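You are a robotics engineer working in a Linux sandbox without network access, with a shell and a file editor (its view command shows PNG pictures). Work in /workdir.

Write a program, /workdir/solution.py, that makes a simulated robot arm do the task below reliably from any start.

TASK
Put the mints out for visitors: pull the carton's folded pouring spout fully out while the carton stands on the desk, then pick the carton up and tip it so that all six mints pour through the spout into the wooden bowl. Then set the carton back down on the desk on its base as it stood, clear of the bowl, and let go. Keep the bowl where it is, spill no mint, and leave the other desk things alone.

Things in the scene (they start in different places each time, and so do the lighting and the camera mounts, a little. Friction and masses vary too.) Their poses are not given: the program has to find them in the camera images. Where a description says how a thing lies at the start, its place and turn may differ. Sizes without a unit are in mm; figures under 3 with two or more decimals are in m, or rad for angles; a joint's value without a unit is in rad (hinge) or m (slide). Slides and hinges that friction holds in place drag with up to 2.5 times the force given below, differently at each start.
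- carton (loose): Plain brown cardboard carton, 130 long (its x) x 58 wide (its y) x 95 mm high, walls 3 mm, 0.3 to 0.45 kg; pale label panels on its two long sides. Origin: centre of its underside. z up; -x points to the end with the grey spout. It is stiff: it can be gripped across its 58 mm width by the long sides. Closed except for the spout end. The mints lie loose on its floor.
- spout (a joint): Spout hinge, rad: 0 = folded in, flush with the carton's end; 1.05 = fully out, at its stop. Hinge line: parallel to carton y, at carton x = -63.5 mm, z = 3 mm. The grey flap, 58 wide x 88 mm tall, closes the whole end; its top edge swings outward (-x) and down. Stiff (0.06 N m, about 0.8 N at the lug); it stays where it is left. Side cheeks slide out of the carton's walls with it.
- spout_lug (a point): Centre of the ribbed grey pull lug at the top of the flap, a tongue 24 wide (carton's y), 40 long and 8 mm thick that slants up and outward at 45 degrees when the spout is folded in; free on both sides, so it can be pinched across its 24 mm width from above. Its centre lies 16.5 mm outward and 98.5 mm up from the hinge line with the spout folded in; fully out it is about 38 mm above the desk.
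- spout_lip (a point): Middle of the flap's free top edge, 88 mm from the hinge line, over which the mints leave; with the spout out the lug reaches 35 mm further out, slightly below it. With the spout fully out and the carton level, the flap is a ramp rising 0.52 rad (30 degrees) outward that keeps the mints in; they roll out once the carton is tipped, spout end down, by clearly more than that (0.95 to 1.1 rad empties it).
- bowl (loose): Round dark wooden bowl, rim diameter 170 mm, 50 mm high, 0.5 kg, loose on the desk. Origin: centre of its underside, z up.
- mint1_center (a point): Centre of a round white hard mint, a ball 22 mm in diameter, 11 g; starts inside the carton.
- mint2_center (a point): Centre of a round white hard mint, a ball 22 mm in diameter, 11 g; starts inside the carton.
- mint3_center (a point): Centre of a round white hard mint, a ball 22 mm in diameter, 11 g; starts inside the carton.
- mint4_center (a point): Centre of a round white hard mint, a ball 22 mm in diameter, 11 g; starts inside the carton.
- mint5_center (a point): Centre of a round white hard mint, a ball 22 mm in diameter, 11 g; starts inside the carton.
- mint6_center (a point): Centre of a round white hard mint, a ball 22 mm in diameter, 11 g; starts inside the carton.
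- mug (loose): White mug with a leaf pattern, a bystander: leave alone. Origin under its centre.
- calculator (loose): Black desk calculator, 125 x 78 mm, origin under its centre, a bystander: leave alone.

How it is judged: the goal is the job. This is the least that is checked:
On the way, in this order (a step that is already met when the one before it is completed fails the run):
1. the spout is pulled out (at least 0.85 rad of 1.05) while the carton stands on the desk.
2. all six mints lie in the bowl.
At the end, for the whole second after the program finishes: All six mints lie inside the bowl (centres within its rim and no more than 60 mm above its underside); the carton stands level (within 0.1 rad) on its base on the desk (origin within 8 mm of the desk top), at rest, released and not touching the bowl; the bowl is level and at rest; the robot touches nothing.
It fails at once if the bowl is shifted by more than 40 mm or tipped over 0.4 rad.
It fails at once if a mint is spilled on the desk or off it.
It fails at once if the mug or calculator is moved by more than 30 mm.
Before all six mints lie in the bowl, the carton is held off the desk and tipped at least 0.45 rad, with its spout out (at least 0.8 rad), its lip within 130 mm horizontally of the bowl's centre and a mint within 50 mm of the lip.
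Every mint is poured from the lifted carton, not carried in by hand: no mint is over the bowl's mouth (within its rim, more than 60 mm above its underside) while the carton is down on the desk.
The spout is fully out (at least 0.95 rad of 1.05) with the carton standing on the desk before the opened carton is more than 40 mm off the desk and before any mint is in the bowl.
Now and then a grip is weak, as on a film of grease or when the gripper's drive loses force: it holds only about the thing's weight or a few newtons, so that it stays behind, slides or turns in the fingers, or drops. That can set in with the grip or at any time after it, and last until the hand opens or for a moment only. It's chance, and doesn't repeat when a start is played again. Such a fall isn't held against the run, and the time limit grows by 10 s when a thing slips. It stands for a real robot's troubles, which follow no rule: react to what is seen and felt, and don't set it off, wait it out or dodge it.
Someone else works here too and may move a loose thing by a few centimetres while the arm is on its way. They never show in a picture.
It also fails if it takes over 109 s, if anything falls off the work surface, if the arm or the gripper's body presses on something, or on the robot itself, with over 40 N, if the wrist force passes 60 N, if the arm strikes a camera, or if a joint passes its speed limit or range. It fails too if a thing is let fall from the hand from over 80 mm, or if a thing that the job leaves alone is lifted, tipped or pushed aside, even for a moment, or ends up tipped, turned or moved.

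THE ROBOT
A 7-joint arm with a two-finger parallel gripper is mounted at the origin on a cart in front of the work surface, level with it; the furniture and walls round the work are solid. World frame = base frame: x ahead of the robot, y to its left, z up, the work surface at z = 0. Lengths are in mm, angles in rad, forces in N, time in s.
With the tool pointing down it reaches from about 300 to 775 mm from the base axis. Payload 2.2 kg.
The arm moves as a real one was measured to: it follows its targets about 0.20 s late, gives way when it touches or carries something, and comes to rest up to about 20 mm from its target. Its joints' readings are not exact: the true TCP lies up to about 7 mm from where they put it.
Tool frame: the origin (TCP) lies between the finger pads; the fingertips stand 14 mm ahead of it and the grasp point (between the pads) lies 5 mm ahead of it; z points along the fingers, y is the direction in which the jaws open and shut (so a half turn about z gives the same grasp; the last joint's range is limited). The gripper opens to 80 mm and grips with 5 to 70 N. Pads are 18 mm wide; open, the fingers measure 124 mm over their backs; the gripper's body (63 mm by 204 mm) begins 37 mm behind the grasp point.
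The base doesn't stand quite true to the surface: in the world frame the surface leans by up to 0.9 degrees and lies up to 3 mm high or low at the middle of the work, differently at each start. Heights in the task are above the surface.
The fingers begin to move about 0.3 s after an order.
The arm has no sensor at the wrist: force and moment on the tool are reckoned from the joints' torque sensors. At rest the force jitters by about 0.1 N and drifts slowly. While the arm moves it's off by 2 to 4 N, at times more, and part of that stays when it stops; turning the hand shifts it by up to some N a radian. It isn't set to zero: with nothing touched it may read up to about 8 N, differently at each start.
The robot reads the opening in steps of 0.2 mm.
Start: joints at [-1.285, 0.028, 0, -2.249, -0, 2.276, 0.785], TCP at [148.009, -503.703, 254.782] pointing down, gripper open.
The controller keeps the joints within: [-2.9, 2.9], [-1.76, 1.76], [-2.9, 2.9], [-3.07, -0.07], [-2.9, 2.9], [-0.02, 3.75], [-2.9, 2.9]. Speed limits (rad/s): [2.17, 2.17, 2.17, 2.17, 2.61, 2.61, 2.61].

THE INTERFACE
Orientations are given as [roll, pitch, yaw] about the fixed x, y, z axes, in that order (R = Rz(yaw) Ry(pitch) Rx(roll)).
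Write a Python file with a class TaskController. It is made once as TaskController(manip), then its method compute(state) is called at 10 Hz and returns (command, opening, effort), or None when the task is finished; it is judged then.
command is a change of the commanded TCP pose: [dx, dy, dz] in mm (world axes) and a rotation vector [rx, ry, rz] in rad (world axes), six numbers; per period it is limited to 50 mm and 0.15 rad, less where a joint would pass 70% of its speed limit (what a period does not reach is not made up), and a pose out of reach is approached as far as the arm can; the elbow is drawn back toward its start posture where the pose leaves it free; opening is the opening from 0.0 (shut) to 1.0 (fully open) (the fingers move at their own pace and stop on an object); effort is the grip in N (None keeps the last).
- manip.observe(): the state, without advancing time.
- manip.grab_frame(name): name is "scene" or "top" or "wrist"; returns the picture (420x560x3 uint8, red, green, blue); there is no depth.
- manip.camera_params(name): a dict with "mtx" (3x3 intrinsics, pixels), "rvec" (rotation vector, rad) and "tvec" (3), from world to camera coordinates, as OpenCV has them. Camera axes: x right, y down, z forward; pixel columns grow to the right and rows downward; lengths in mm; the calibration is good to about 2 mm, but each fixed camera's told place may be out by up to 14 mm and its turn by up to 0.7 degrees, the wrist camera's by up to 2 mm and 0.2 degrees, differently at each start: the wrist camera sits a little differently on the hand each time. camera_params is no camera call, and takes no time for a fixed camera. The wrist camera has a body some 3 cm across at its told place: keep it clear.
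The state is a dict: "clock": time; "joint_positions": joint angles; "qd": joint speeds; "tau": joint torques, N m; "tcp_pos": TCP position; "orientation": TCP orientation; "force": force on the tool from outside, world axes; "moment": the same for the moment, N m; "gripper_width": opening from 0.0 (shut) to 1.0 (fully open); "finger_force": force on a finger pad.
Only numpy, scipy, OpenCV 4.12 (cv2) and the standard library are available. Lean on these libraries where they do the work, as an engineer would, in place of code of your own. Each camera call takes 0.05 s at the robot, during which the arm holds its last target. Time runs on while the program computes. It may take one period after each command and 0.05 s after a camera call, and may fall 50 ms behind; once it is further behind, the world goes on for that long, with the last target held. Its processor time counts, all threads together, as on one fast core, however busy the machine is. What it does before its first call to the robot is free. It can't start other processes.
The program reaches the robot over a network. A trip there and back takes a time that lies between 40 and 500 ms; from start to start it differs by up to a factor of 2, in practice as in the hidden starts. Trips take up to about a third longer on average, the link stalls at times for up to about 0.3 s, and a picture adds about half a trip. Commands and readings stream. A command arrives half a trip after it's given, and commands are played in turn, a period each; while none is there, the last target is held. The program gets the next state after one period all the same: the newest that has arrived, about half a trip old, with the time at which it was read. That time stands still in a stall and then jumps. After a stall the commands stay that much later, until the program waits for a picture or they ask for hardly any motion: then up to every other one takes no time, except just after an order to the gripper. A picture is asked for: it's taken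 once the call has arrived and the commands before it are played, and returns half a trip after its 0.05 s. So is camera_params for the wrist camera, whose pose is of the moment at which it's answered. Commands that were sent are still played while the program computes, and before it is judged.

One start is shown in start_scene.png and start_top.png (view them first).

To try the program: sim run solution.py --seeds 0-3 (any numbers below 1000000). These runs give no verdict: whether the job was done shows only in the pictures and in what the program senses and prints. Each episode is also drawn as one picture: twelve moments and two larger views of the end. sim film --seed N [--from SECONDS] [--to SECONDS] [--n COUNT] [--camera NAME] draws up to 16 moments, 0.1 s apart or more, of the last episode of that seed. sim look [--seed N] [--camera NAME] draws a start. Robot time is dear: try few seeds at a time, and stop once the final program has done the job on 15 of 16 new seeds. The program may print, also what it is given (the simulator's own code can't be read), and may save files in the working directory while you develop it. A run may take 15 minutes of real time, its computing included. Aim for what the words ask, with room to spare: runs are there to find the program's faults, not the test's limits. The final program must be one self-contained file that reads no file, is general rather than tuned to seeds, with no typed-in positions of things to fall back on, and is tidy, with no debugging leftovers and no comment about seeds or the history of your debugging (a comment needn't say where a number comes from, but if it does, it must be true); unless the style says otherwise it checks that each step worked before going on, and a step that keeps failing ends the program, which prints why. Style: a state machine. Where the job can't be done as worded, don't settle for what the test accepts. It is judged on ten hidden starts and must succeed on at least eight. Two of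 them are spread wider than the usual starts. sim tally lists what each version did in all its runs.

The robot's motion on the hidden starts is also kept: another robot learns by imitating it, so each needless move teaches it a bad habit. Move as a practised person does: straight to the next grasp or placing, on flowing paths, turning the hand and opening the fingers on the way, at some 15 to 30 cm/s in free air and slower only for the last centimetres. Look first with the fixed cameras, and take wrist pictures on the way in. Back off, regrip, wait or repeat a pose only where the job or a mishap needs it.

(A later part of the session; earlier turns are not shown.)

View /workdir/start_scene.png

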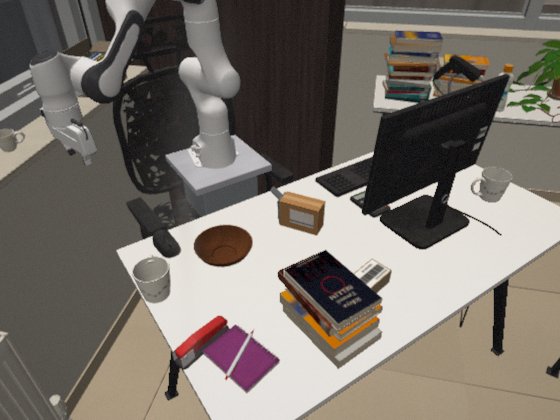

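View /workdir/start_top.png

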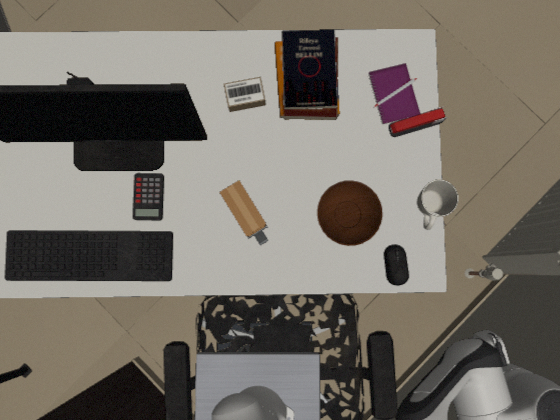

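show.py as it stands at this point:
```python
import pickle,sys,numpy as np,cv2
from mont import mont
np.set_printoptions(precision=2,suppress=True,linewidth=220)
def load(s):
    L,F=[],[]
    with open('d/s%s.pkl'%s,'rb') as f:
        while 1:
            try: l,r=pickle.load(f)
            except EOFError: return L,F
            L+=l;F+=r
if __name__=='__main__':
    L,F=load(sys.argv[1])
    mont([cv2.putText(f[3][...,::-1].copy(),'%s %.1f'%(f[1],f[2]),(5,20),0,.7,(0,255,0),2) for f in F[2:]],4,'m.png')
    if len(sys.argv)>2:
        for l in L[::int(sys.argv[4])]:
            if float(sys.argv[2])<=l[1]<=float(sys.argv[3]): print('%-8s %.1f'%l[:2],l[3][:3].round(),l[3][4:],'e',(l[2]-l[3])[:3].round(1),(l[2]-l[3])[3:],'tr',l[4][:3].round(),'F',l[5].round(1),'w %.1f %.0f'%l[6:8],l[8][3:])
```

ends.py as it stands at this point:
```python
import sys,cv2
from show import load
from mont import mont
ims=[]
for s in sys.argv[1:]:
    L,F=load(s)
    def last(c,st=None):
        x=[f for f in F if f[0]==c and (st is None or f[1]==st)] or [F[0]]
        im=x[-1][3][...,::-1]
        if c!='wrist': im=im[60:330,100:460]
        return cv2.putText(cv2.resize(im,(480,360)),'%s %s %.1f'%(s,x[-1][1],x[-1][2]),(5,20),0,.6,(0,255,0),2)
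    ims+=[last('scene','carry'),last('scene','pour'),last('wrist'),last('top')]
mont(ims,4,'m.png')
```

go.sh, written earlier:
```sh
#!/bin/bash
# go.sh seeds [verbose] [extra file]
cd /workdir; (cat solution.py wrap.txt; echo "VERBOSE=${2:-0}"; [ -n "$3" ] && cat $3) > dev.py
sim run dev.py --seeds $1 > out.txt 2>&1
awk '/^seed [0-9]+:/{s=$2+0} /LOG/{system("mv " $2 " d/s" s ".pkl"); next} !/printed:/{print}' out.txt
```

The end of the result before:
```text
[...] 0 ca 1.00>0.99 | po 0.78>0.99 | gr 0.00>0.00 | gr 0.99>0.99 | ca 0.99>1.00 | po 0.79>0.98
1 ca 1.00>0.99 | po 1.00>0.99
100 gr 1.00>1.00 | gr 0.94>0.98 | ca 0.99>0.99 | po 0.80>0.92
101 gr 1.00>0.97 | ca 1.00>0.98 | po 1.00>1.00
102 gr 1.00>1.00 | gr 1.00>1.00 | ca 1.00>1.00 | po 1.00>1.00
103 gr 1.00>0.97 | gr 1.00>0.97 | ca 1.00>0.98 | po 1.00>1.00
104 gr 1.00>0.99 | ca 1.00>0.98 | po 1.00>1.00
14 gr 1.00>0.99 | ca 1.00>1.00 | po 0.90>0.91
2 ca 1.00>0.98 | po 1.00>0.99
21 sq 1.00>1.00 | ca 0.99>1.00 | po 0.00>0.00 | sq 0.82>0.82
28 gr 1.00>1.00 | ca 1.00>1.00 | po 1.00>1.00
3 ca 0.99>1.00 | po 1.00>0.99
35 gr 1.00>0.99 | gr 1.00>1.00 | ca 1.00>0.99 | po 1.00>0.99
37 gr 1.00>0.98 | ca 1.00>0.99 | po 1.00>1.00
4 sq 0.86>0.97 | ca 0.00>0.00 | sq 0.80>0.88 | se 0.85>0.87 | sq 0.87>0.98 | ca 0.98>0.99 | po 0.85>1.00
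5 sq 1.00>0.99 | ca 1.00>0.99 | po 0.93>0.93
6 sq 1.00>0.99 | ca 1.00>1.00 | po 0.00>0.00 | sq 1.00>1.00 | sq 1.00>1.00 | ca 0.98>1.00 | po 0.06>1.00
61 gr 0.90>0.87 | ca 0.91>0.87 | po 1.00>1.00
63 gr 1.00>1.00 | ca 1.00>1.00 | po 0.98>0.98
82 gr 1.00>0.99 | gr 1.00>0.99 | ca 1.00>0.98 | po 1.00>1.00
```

```bash
cd /workdir && cat > inj2.txt <<'EOF'
_S={'n':0,'done':False}
CASES=[(591,55,'drop'),(639,-273,'grasp'),(549,104,'pinch'),(520,-101,'bowl')]
def _case(s):
    if 'k' not in _S: _S['k']=min(CASES,key=lambda c:np.hypot(c[0]-s.carton[0],c[1]-s.carton[1]))[2]
    return _S['k']
_insp=TaskController.inspect
def _i2(s):
    r=yield from _insp(s)
    k=_case(s); _S['i']=_S.get('i',0)+1
    if (k,_S['i']) in (('pinch',1),('grasp',2)):
        s.carton=s.home=compose(s.carton,pose(15,26,yaw=.1)); print('INJECT carton',k)
    if (k,_S['i'])==('bowl',2): s.bowl=s.bowl+pose(-25,25); print('INJECT bowl',s.bowl)
    return r
TaskController.inspect=_i2
def INJECT(s,r):
    if r is None or _S['done'] or _case(s)!='drop': return r
    if s.name=='carry': _S['n']+=1
    if _S['n']>=14:
        _S['t']=_S.get('t',0)+1
        if s.arm.opening>0 or _S['t']>3: _S['done']=True; return r
        return (r[0],.76,r[2])
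    return r
EOF
./go.sh 4,5,6,21 0 inj2.txt; python3 - <<'EOF'
from show import load
import numpy as np
for s in '4 5 6 21'.split():
    L,F=load(s); f=np.array([l[5] for l in L]); d=np.linalg.norm(f-f[0],axis=1); i=d.argmax(); print(s,d[i],L[i][:2])
EOF
python3 ends.py 4 5 6 21
```

View /workdir/m.png

```text
seed 4: ran (42.16 s, 0.79 s of it while the program computed)
  peaks (forces smoothed over 0.04 s; joint_speed as a share of its limit): {'wrist_N': 12.3, 'joint_speed': 0.43}
      5.2 inspect  w 79.9 carton [594.62  59.58   1.37  -0.01  -0.01  -0.11] spout 0.125
      7.8 pinch    w 23.7 pitch 0.25 0.0
     10.9 pull     w 36.0 
     13.2 inspect  w 44.0 carton [595.05  58.57   0.4   -0.01  -0.    -0.09] spout 1.045
     15.1 grasp    w 79.9 
     16.4 squeeze  w 57.0 grip [-2.89 -0.08 70.58  0.    0.11 -0.01] heading [ 1. -0.] bowl [ 560.54 -266.83    1.37]
     18.7 carry    w 48.5 
     18.7 set_down w 48.5 
    20.1 s: the carton dropped.
     20.5 recover  w 79.9 
     22.7 inspect  w 79.9 carton [632.3  -45.78   0.85  -0.01   0.     0.43] spout 1.035
     24.8 grasp    w 79.9 
     26.1 squeeze  w 57.0 grip [-6.16 -0.46 70.51  0.    0.1  -0.  ] heading [ 1. -0.] bowl [ 560.54 -266.83    1.37]
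     28.8 carry    w 57.0 
     33.1 pour     w 57.0 
     38.2 set_down w 66.2 
     40.2 inspect  w 79.9 carton [630.98 -47.77   0.23  -0.01   0.     0.43] spout 1.035
    Done: all the mints are in the bowl and the carton is back.
     40.8 verify   w 79.9 
seed 5: ran (35.72 s, 0.43 s of it while the program computed)
  peaks (forces smoothed over 0.04 s; joint_speed as a share of its limit): {'wrist_N': 19.58, 'joint_speed': 0.46}
      4.1 inspect  w 79.9 carton [ 637.05 -274.92   -3.12   -0.     -0.01    0.02] spout 0.115
      6.5 pinch    w 23.7 pitch 0.30 0.15000000000000013
      9.7 pull     w 39.4 
     12.1 inspect  w 44.0 carton [ 638.46 -276.97   -3.53   -0.     -0.      0.03] spout 1.045
    INJECT carton grasp
    14.3 s: the hand bumped on its way to the carton.
     14.3 grasp    w 79.9 
     16.1 inspect  w 79.9 carton [ 644.95 -280.71   -2.48   -0.01   -0.01    0.03] spout 1.050
     18.0 grasp    w 79.9 
     19.2 squeeze  w 57.0 grip [ 0.21  0.55 83.98  0.02  0.41  0.01] heading [-1.2  0. ] bowl [590.96 -17.35  -3.12]
     22.5 carry    w 57.0 
     26.7 pour     w 57.0 
     31.6 set_down w 71.7 
     33.9 inspect  w 79.9 carton [ 648.27 -282.87   -4.43   -0.     -0.      0.03] spout 1.045
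    Done: all the mints are in the bowl and the carton is back.
     34.3 verify   w 79.9 
seed 6: ran (42.23 s, 0.34 s of it while the program computed)
  peaks (forces smoothed over 0.04 s; joint_speed as a share of its limit): {'wrist_N': 11.98, 'joint_speed': 0.42}
      5.3 inspect  w 79.9 carton [550.36 107.31   4.55  -0.    -0.     0.1 ] spout 0.040
    INJECT carton pinch
    9.2 s: the fingers missed the lug.
      9.2 pinch    w 62.3 pitch 0.25 None
     11.1 inspect  w 72.0 carton [551.58 108.75   4.05  -0.    -0.     0.09] spout 0.045
     14.2 pinch    w 23.7 pitch 0.25 0.0
     18.5 pull     w 38.4 
     20.9 inspect  w 44.0 carton [552.75 108.58   3.65  -0.    -0.     0.11] spout 1.040
     22.9 grasp    w 79.9 
     24.2 squeeze  w 57.0 grip [-1.46  0.66 68.66 -0.01  0.11 -0.  ] heading [ 1.6 -0. ] bowl [ 592.88 -136.      4.55]
     28.0 carry    w 57.0 
     32.4 pour     w 57.0 
     38.2 set_down w 74.1 
     40.2 inspect  w 79.9 carton [553.91 105.59   3.8   -0.    -0.     0.1 ] spout 1.045
    Done: all the mints are in the bowl and the carton is back.
     40.8 verify   w 79.9 
seed 21: ran (34.06 s, 0.35 s of it while the program computed)
  peaks (forces smoothed over 0.04 s; joint_speed as a share of its limit): {'wrist_N': 11.32, 'joint_speed': 0.37}
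      4.6 inspect  w 79.9 carton [ 522.1  -100.02    3.01   -0.01   -0.01   -0.31] spout 0.030
      7.2 pinch    w 23.7 pitch 0.25 0.0
     10.5 pull     w 35.3 
     12.8 inspect  w 44.0 carton [521.35 -99.31   2.02  -0.01  -0.    -0.27] spout 1.040
    INJECT bowl [ 619.48 -263.15    3.01    0.      0.      0.  ]
     14.7 grasp    w 79.9 
     16.0 squeeze  w 57.0 grip [-2.64 -0.23 69.89  0.01  0.11 -0.01] heading [ 1.2 -0. ] bowl [ 644.51 -288.18    3.01]
     19.7 carry    w 57.0 
     24.0 pour     w 57.0 
     30.1 set_down w 68.6 
     32.1 inspect  w 79.9 carton [ 520.46 -101.93    2.08   -0.01   -0.     -0.28] spout 1.045
    Done: all the mints are in the bowl and the carton is back.
     32.6 verify   w 79.9 
seed 4 drawn, picture: /workdir/pics/film_44_4.png
seed 5 drawn, picture: /workdir/pics/film_44_5.png
seed 6 drawn, picture: /workdir/pics/film_44_6.png
seed 21 drawn, picture: /workdir/pics/film_44_21.png
4 run
4 13.681314417454574 ('pull', 8.9)
5 21.404575979202555 ('grasp', 14.0)
6 14.8746821429312 ('pull', 15.3417)
21 11.419927598048186 ('pull', 8.0667)
```

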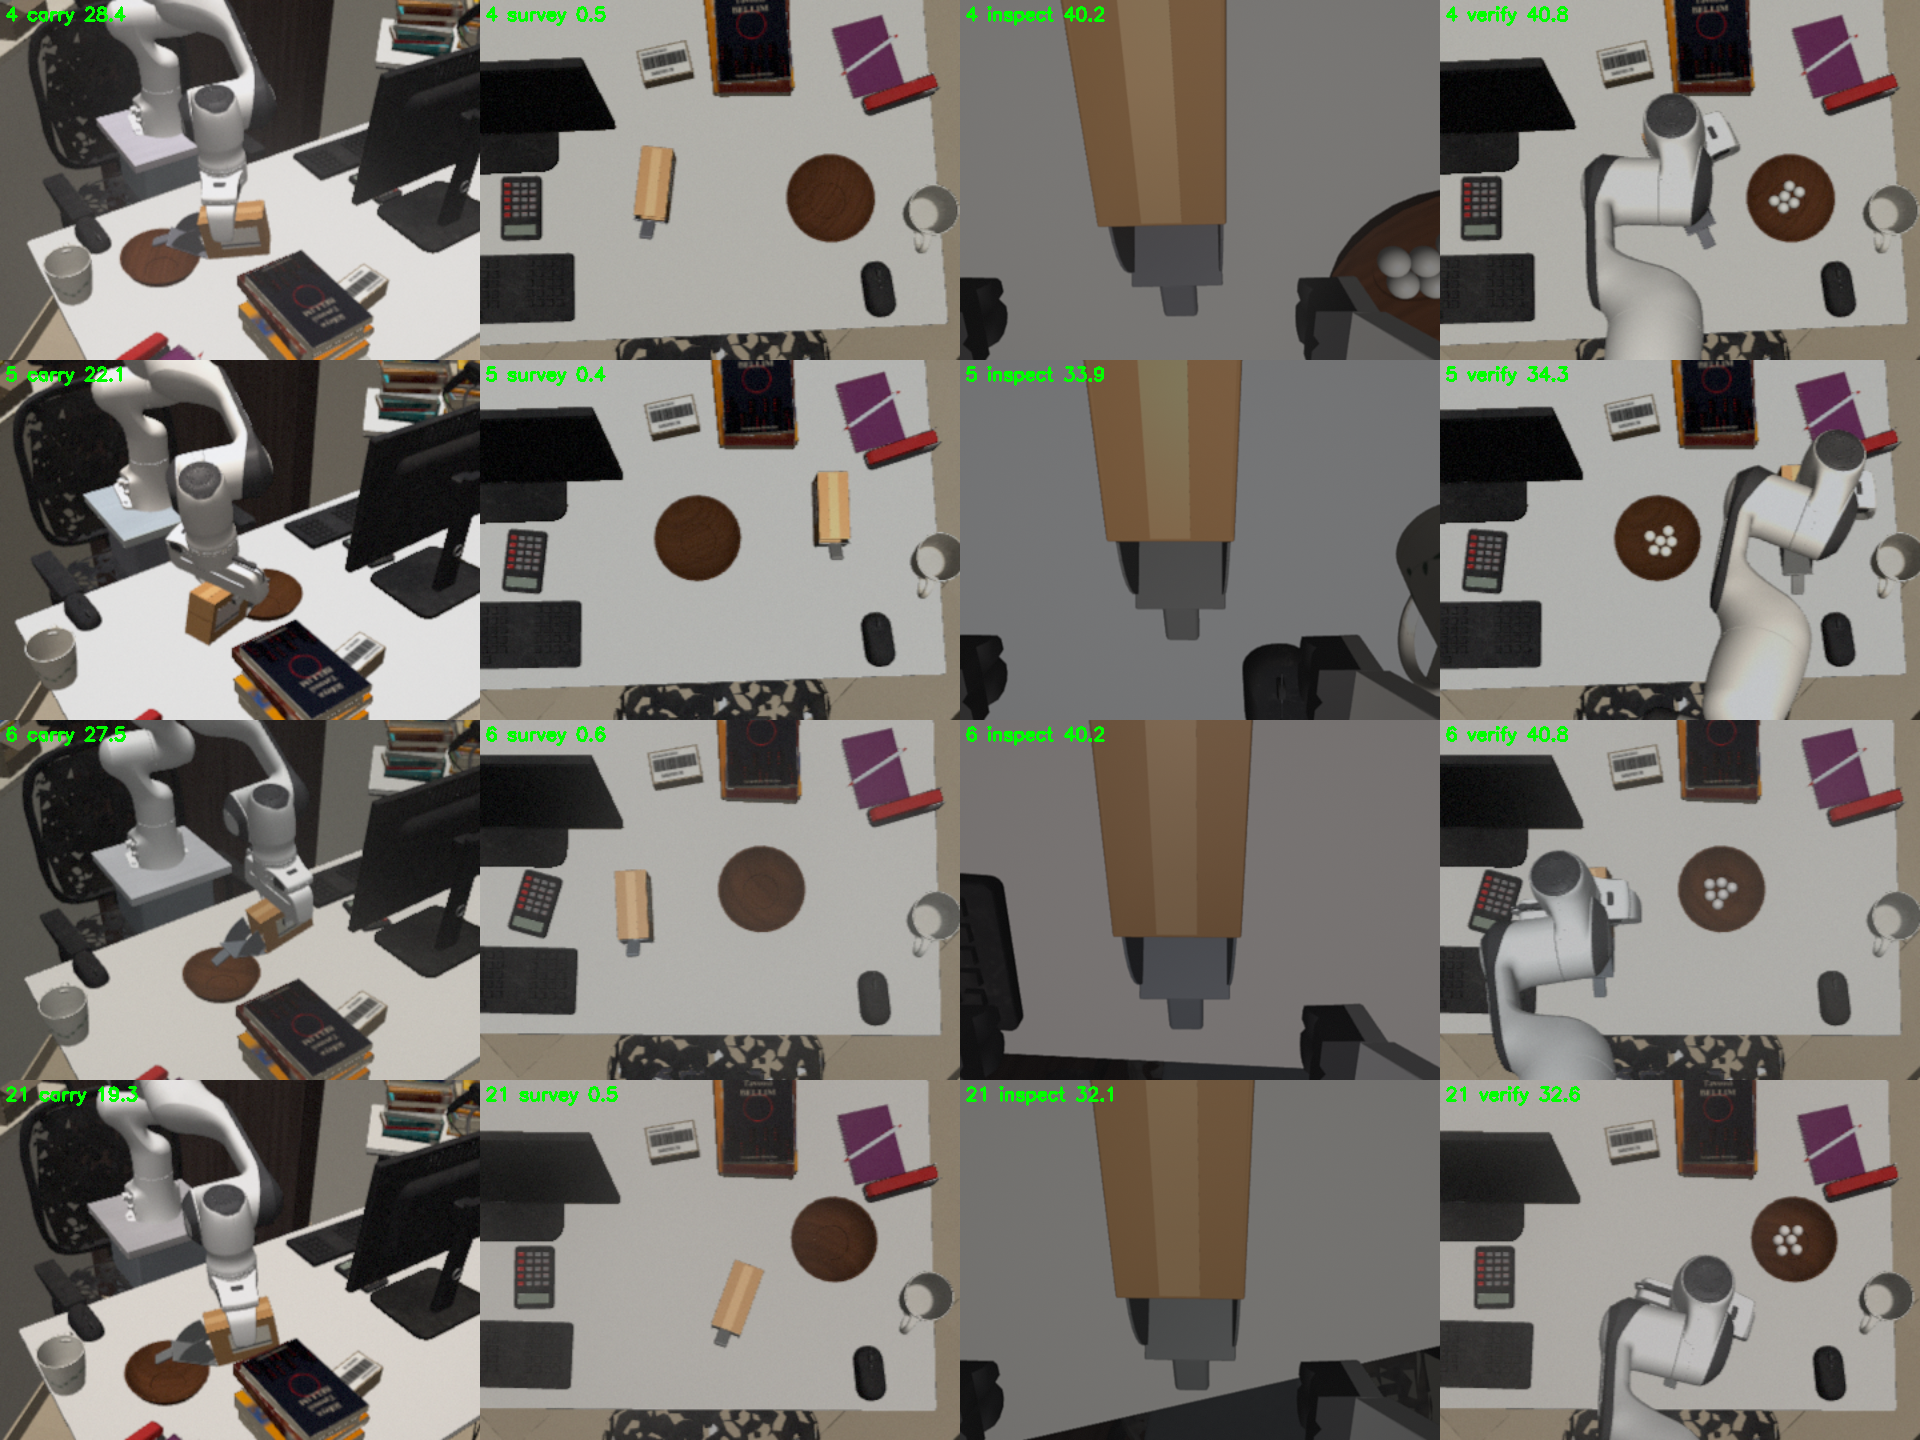

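```bash
cd /workdir && python3 -m pyflakes solution.py 2>&1 | head; md5sum solution.py; sim run solution.py --seeds 200-203
```

```text
c50903a3fdf0f5fcf07757a8414c2abc  solution.py
seed 200: ran (31.95 s, 0.38 s of it while the program computed)
  peaks (forces smoothed over 0.04 s; joint_speed as a share of its limit): {'wrist_N': 10.44, 'joint_speed': 0.46}
  printed:
    Done: all the mints are in the bowl and the carton is back.
seed 201: ran (34.63 s, 0.4 s of it while the program computed)
  peaks (forces smoothed over 0.04 s; joint_speed as a share of its limit): {'wrist_N': 12.55, 'joint_speed': 0.4}
  printed:
    Done: all the mints are in the bowl and the carton is back.
seed 202: ran (31.58 s, 0.37 s of it while the program computed)
  peaks (forces smoothed over 0.04 s; joint_speed as a share of its limit): {'wrist_N': 9.26, 'joint_speed': 0.46}
  printed:
    Done: all the mints are in the bowl and the carton is back.
seed 203: ran (34.63 s, 0.38 s of it while the program computed)
  peaks (forces smoothed over 0.04 s; joint_speed as a share of its limit): {'wrist_N': 10.71, 'joint_speed': 0.49}
  printed:
    Done: all the mints are in the bowl and the carton is back.
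seed 200 drawn, picture: /workdir/pics/film_48_200.png
seed 201 drawn, picture: /workdir/pics/film_48_201.png
seed 202 drawn, picture: /workdir/pics/film_48_202.png
seed 203 drawn, picture: /workdir/pics/film_48_203.png
4 run
```

View /workdir/pics/film_48_200.png

```bash
cd /workdir && python3 -c "
import cv2;print(cv2.imread('pics/film_48_200.png').shape)"; sim run solution.py --seeds 204-207
```

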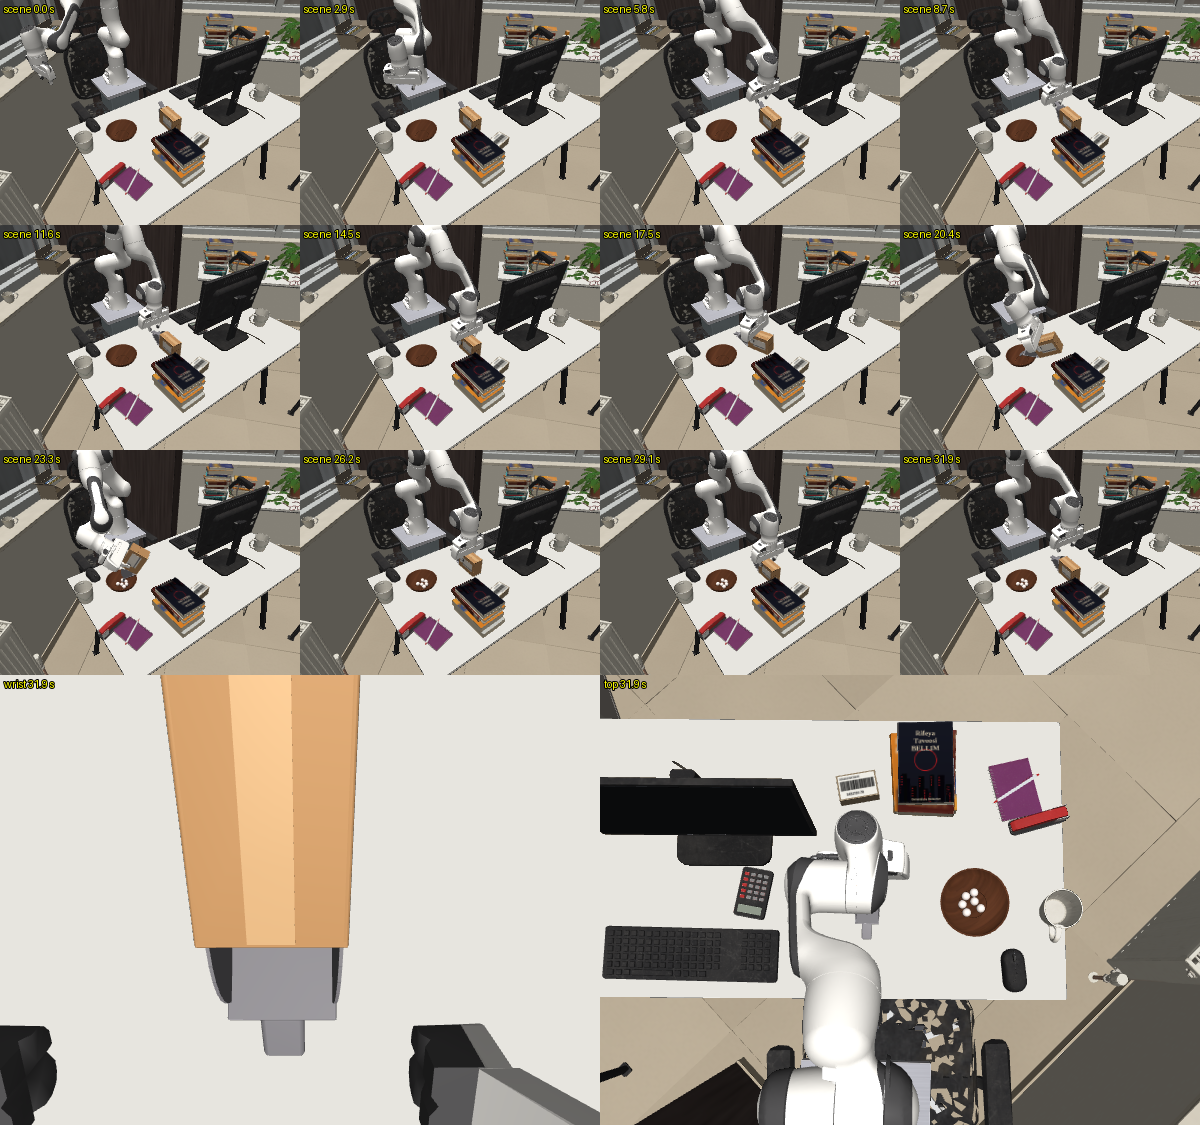

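```text
(1125, 1200, 3)
seed 204: ran (34.58 s, 0.32 s of it while the program computed)
  peaks (forces smoothed over 0.04 s; joint_speed as a share of its limit): {'wrist_N': 8.32, 'joint_speed': 0.41}
  printed:
    Done: all the mints are in the bowl and the carton is back.
seed 205: ran (36.4 s, 0.38 s of it while the program computed)
  peaks (forces smoothed over 0.04 s; joint_speed as a share of its limit): {'wrist_N': 9.81, 'joint_speed': 0.49}
  printed:
    Done: all the mints are in the bowl and the carton is back.
seed 206: ran (33.65 s, 0.33 s of it while the program computed)
  peaks (forces smoothed over 0.04 s; joint_speed as a share of its limit): {'wrist_N': 12.28, 'joint_speed': 0.37}
  printed:
    Done: all the mints are in the bowl and the carton is back.
seed 207: ran (33.77 s, 0.36 s of it while the program computed)
  peaks (forces smoothed over 0.04 s; joint_speed as a share of its limit): {'wrist_N': 10.64, 'joint_speed': 0.44}
  printed:
    Done: all the mints are in the bowl and the carton is back.
seed 204 drawn, picture: /workdir/pics/film_52_204.png
seed 205 drawn, picture: /workdir/pics/film_52_205.png
seed 206 drawn, picture: /workdir/pics/film_52_206.png
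seed 207 drawn, picture: /workdir/pics/film_52_207.png
4 run
```

```bash
cd /workdir && cat > sheet.py <<'EOF'
import cv2,sys,glob,numpy as np
rows=[]
for s in sys.argv[1:]:
    im=cv2.imread(sorted(glob.glob(f'pics/film_*_{s}.png'))[-1])
    a,b=im[:225,:300],im[450:675,900:]
    rows.append(np.hstack([np.vstack([a,b]),np.vstack([im[450:675,:300],np.clip(cv2.absdiff(a,b).astype(int)*4,0,255).astype(np.uint8)]),im[675:,700:1150]]))
cv2.imwrite('m.png',np.vstack([np.hstack(rows[i:i+2]) for i in range(0,len(rows),2)]))
EOF
python3 sheet.py 200 201 202 203 204 205 206 207; sim run solution.py --seeds 208-211
```

View /workdir/m.png

```text
seed 208: ran (34.49 s, 0.34 s of it while the program computed)
  peaks (forces smoothed over 0.04 s; joint_speed as a share of its limit): {'wrist_N': 9.43, 'joint_speed': 0.36}
  printed:
    Done: all the mints are in the bowl and the carton is back.
seed 209: ran (32.94 s, 0.36 s of it while the program computed)
  peaks (forces smoothed over 0.04 s; joint_speed as a share of its limit): {'wrist_N': 10.9, 'joint_speed': 0.45}
  printed:
    Done: all the mints are in the bowl and the carton is back.
seed 210: ran (34.41 s, 0.4 s of it while the program computed)
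  peaks (forces smoothed over 0.04 s; joint_speed as a share of its limit): {'wrist_N': 9.32, 'joint_speed': 0.5}
  printed:
    Done: all the mints are in the bowl and the carton is back.
seed 211: ran (48.53 s, 0.44 s of it while the program computed)
  peaks (forces smoothed over 0.04 s; joint_speed as a share of its limit): {'wrist_N': 13.19, 'joint_speed': 0.49}
  printed:
    4.9 s: there is no room to pull the spout.
    27.9 s: the fingers have no firm hold of the carton.
    30.1 s: the fingers have no firm hold of the carton.
    Done: all the mints are in the bowl and the carton is back.
seed 208 drawn, picture: /workdir/pics/film_56_208.png
seed 209 drawn, picture: /workdir/pics/film_56_209.png
seed 210 drawn, picture: /workdir/pics/film_56_210.png
seed 211 drawn, picture: /workdir/pics/film_56_211.png
4 run
```

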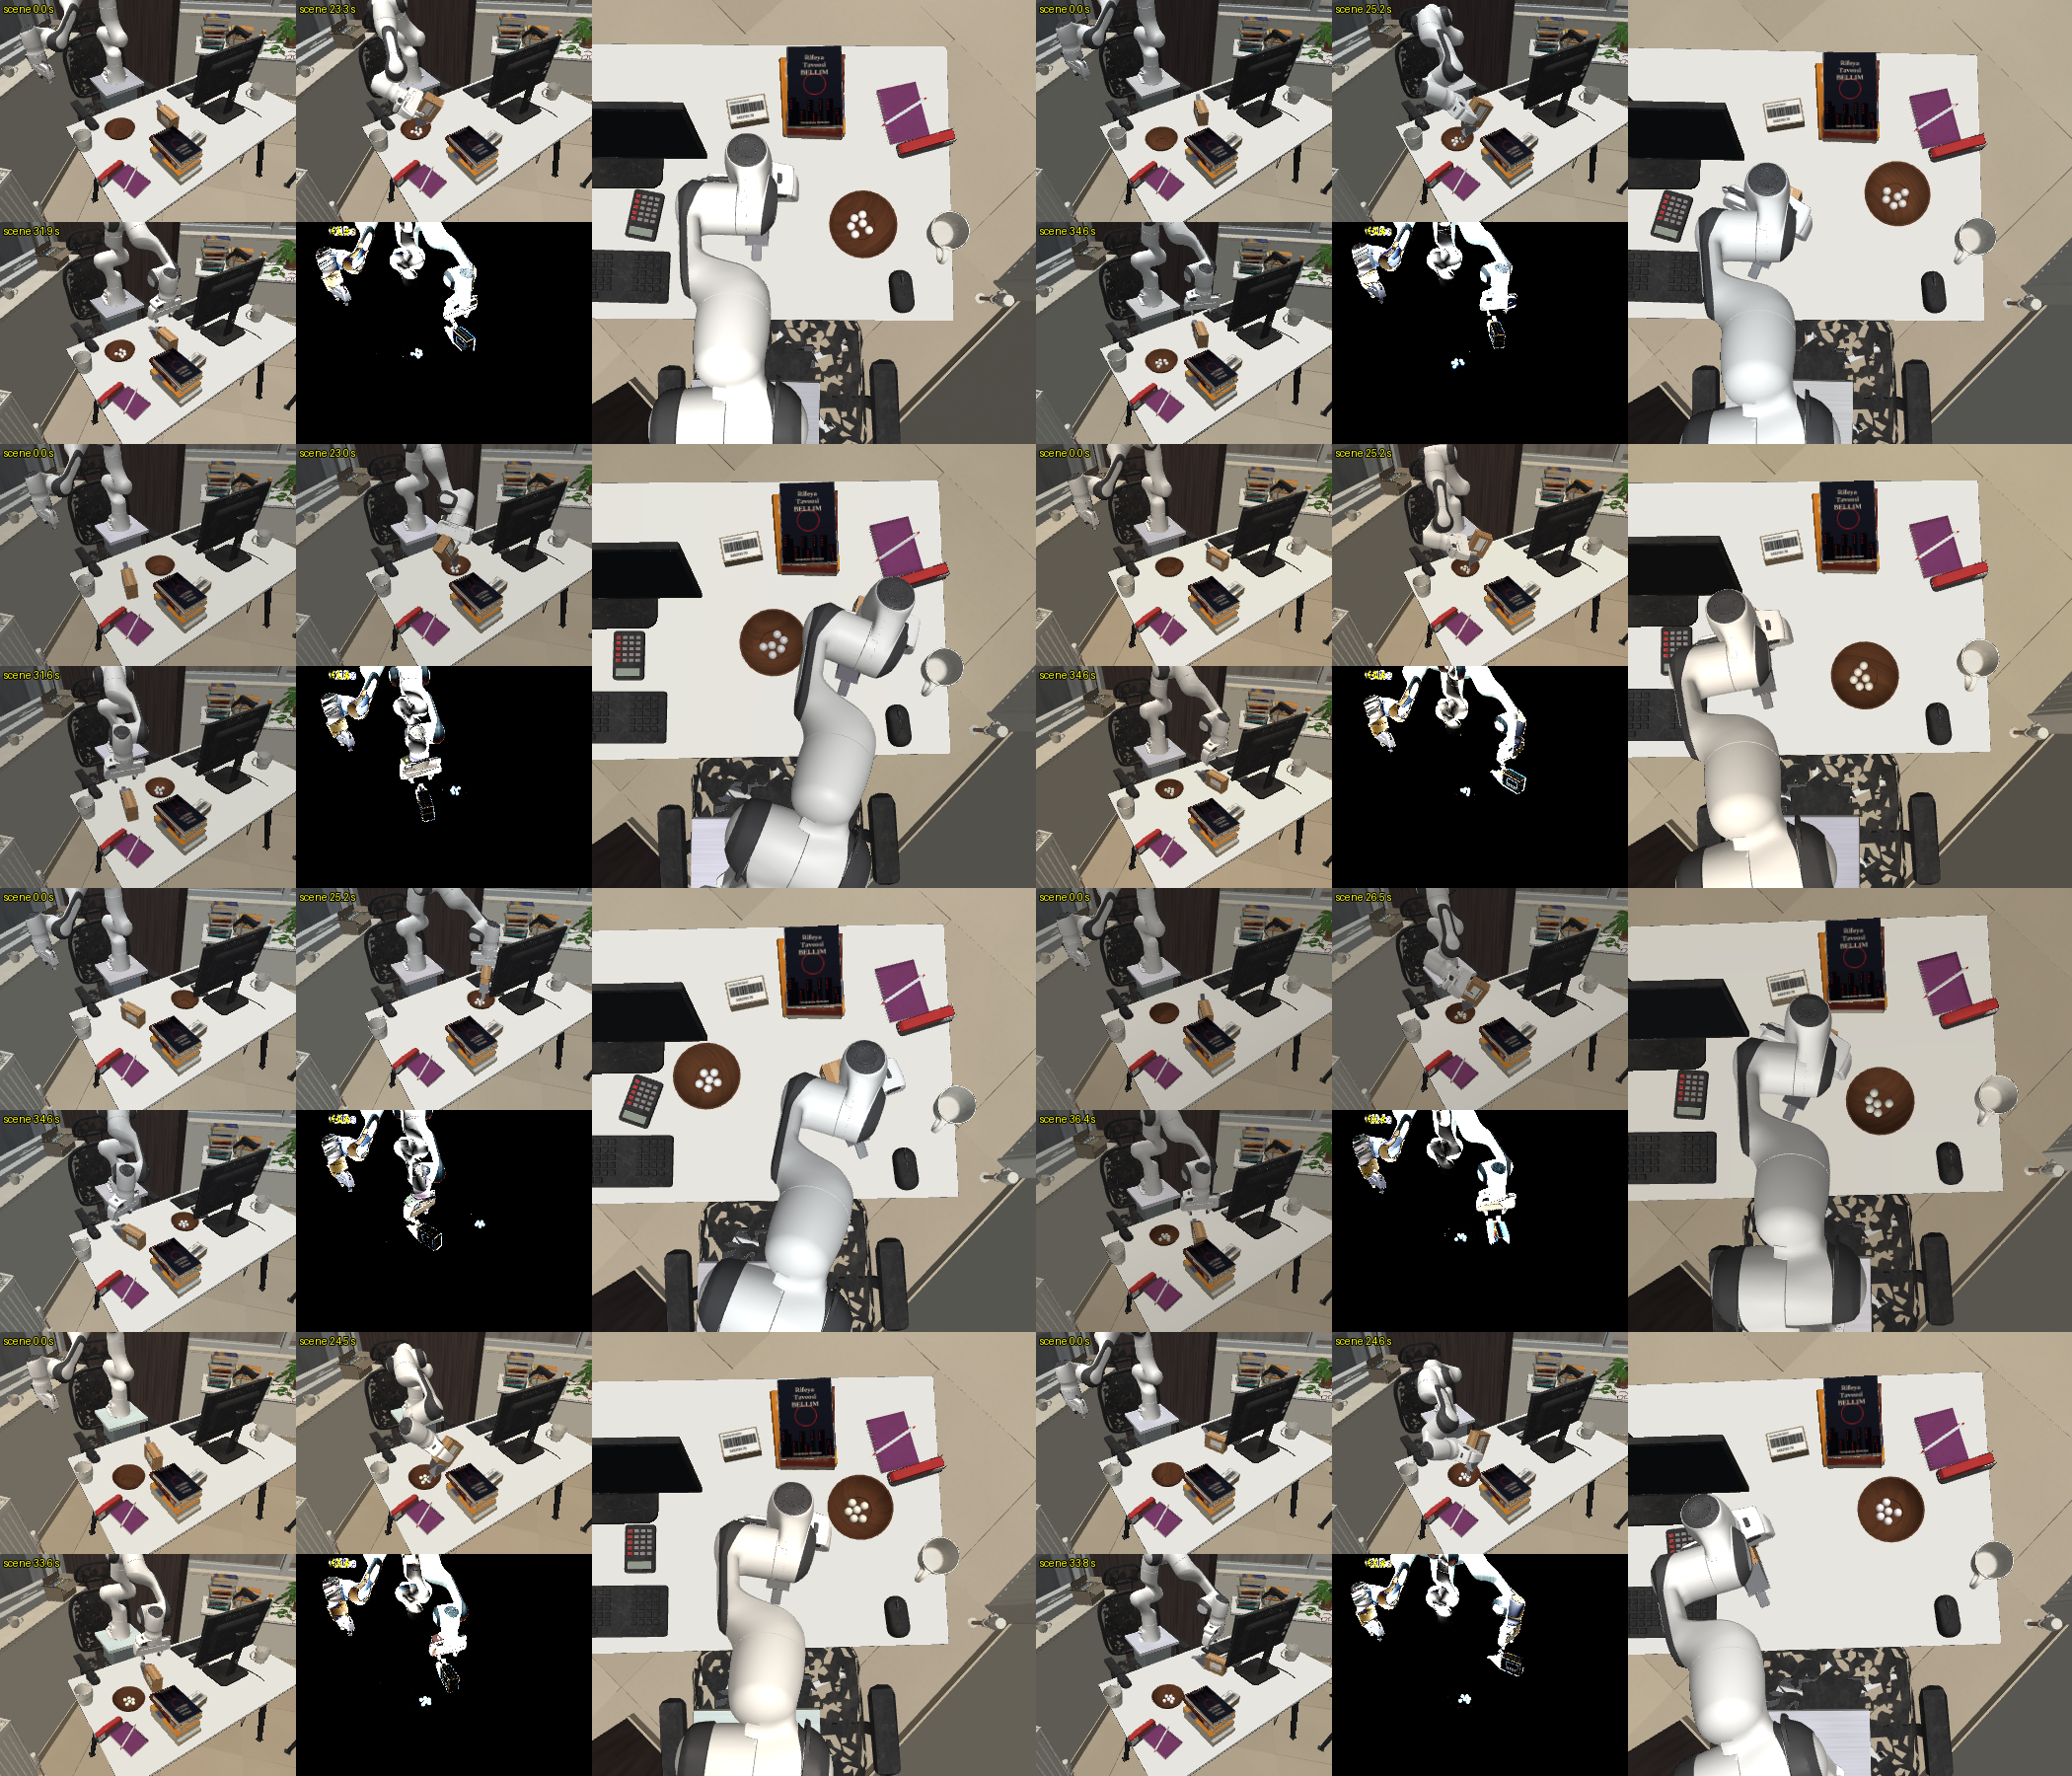

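```bash
cd /workdir && sim film --seed 211 --from 25.5 --to 33 --n 16 --camera wrist
```

View /workdir/pics/film_56_211.png

```text
picture: /workdir/pics/part_0_211.png
```

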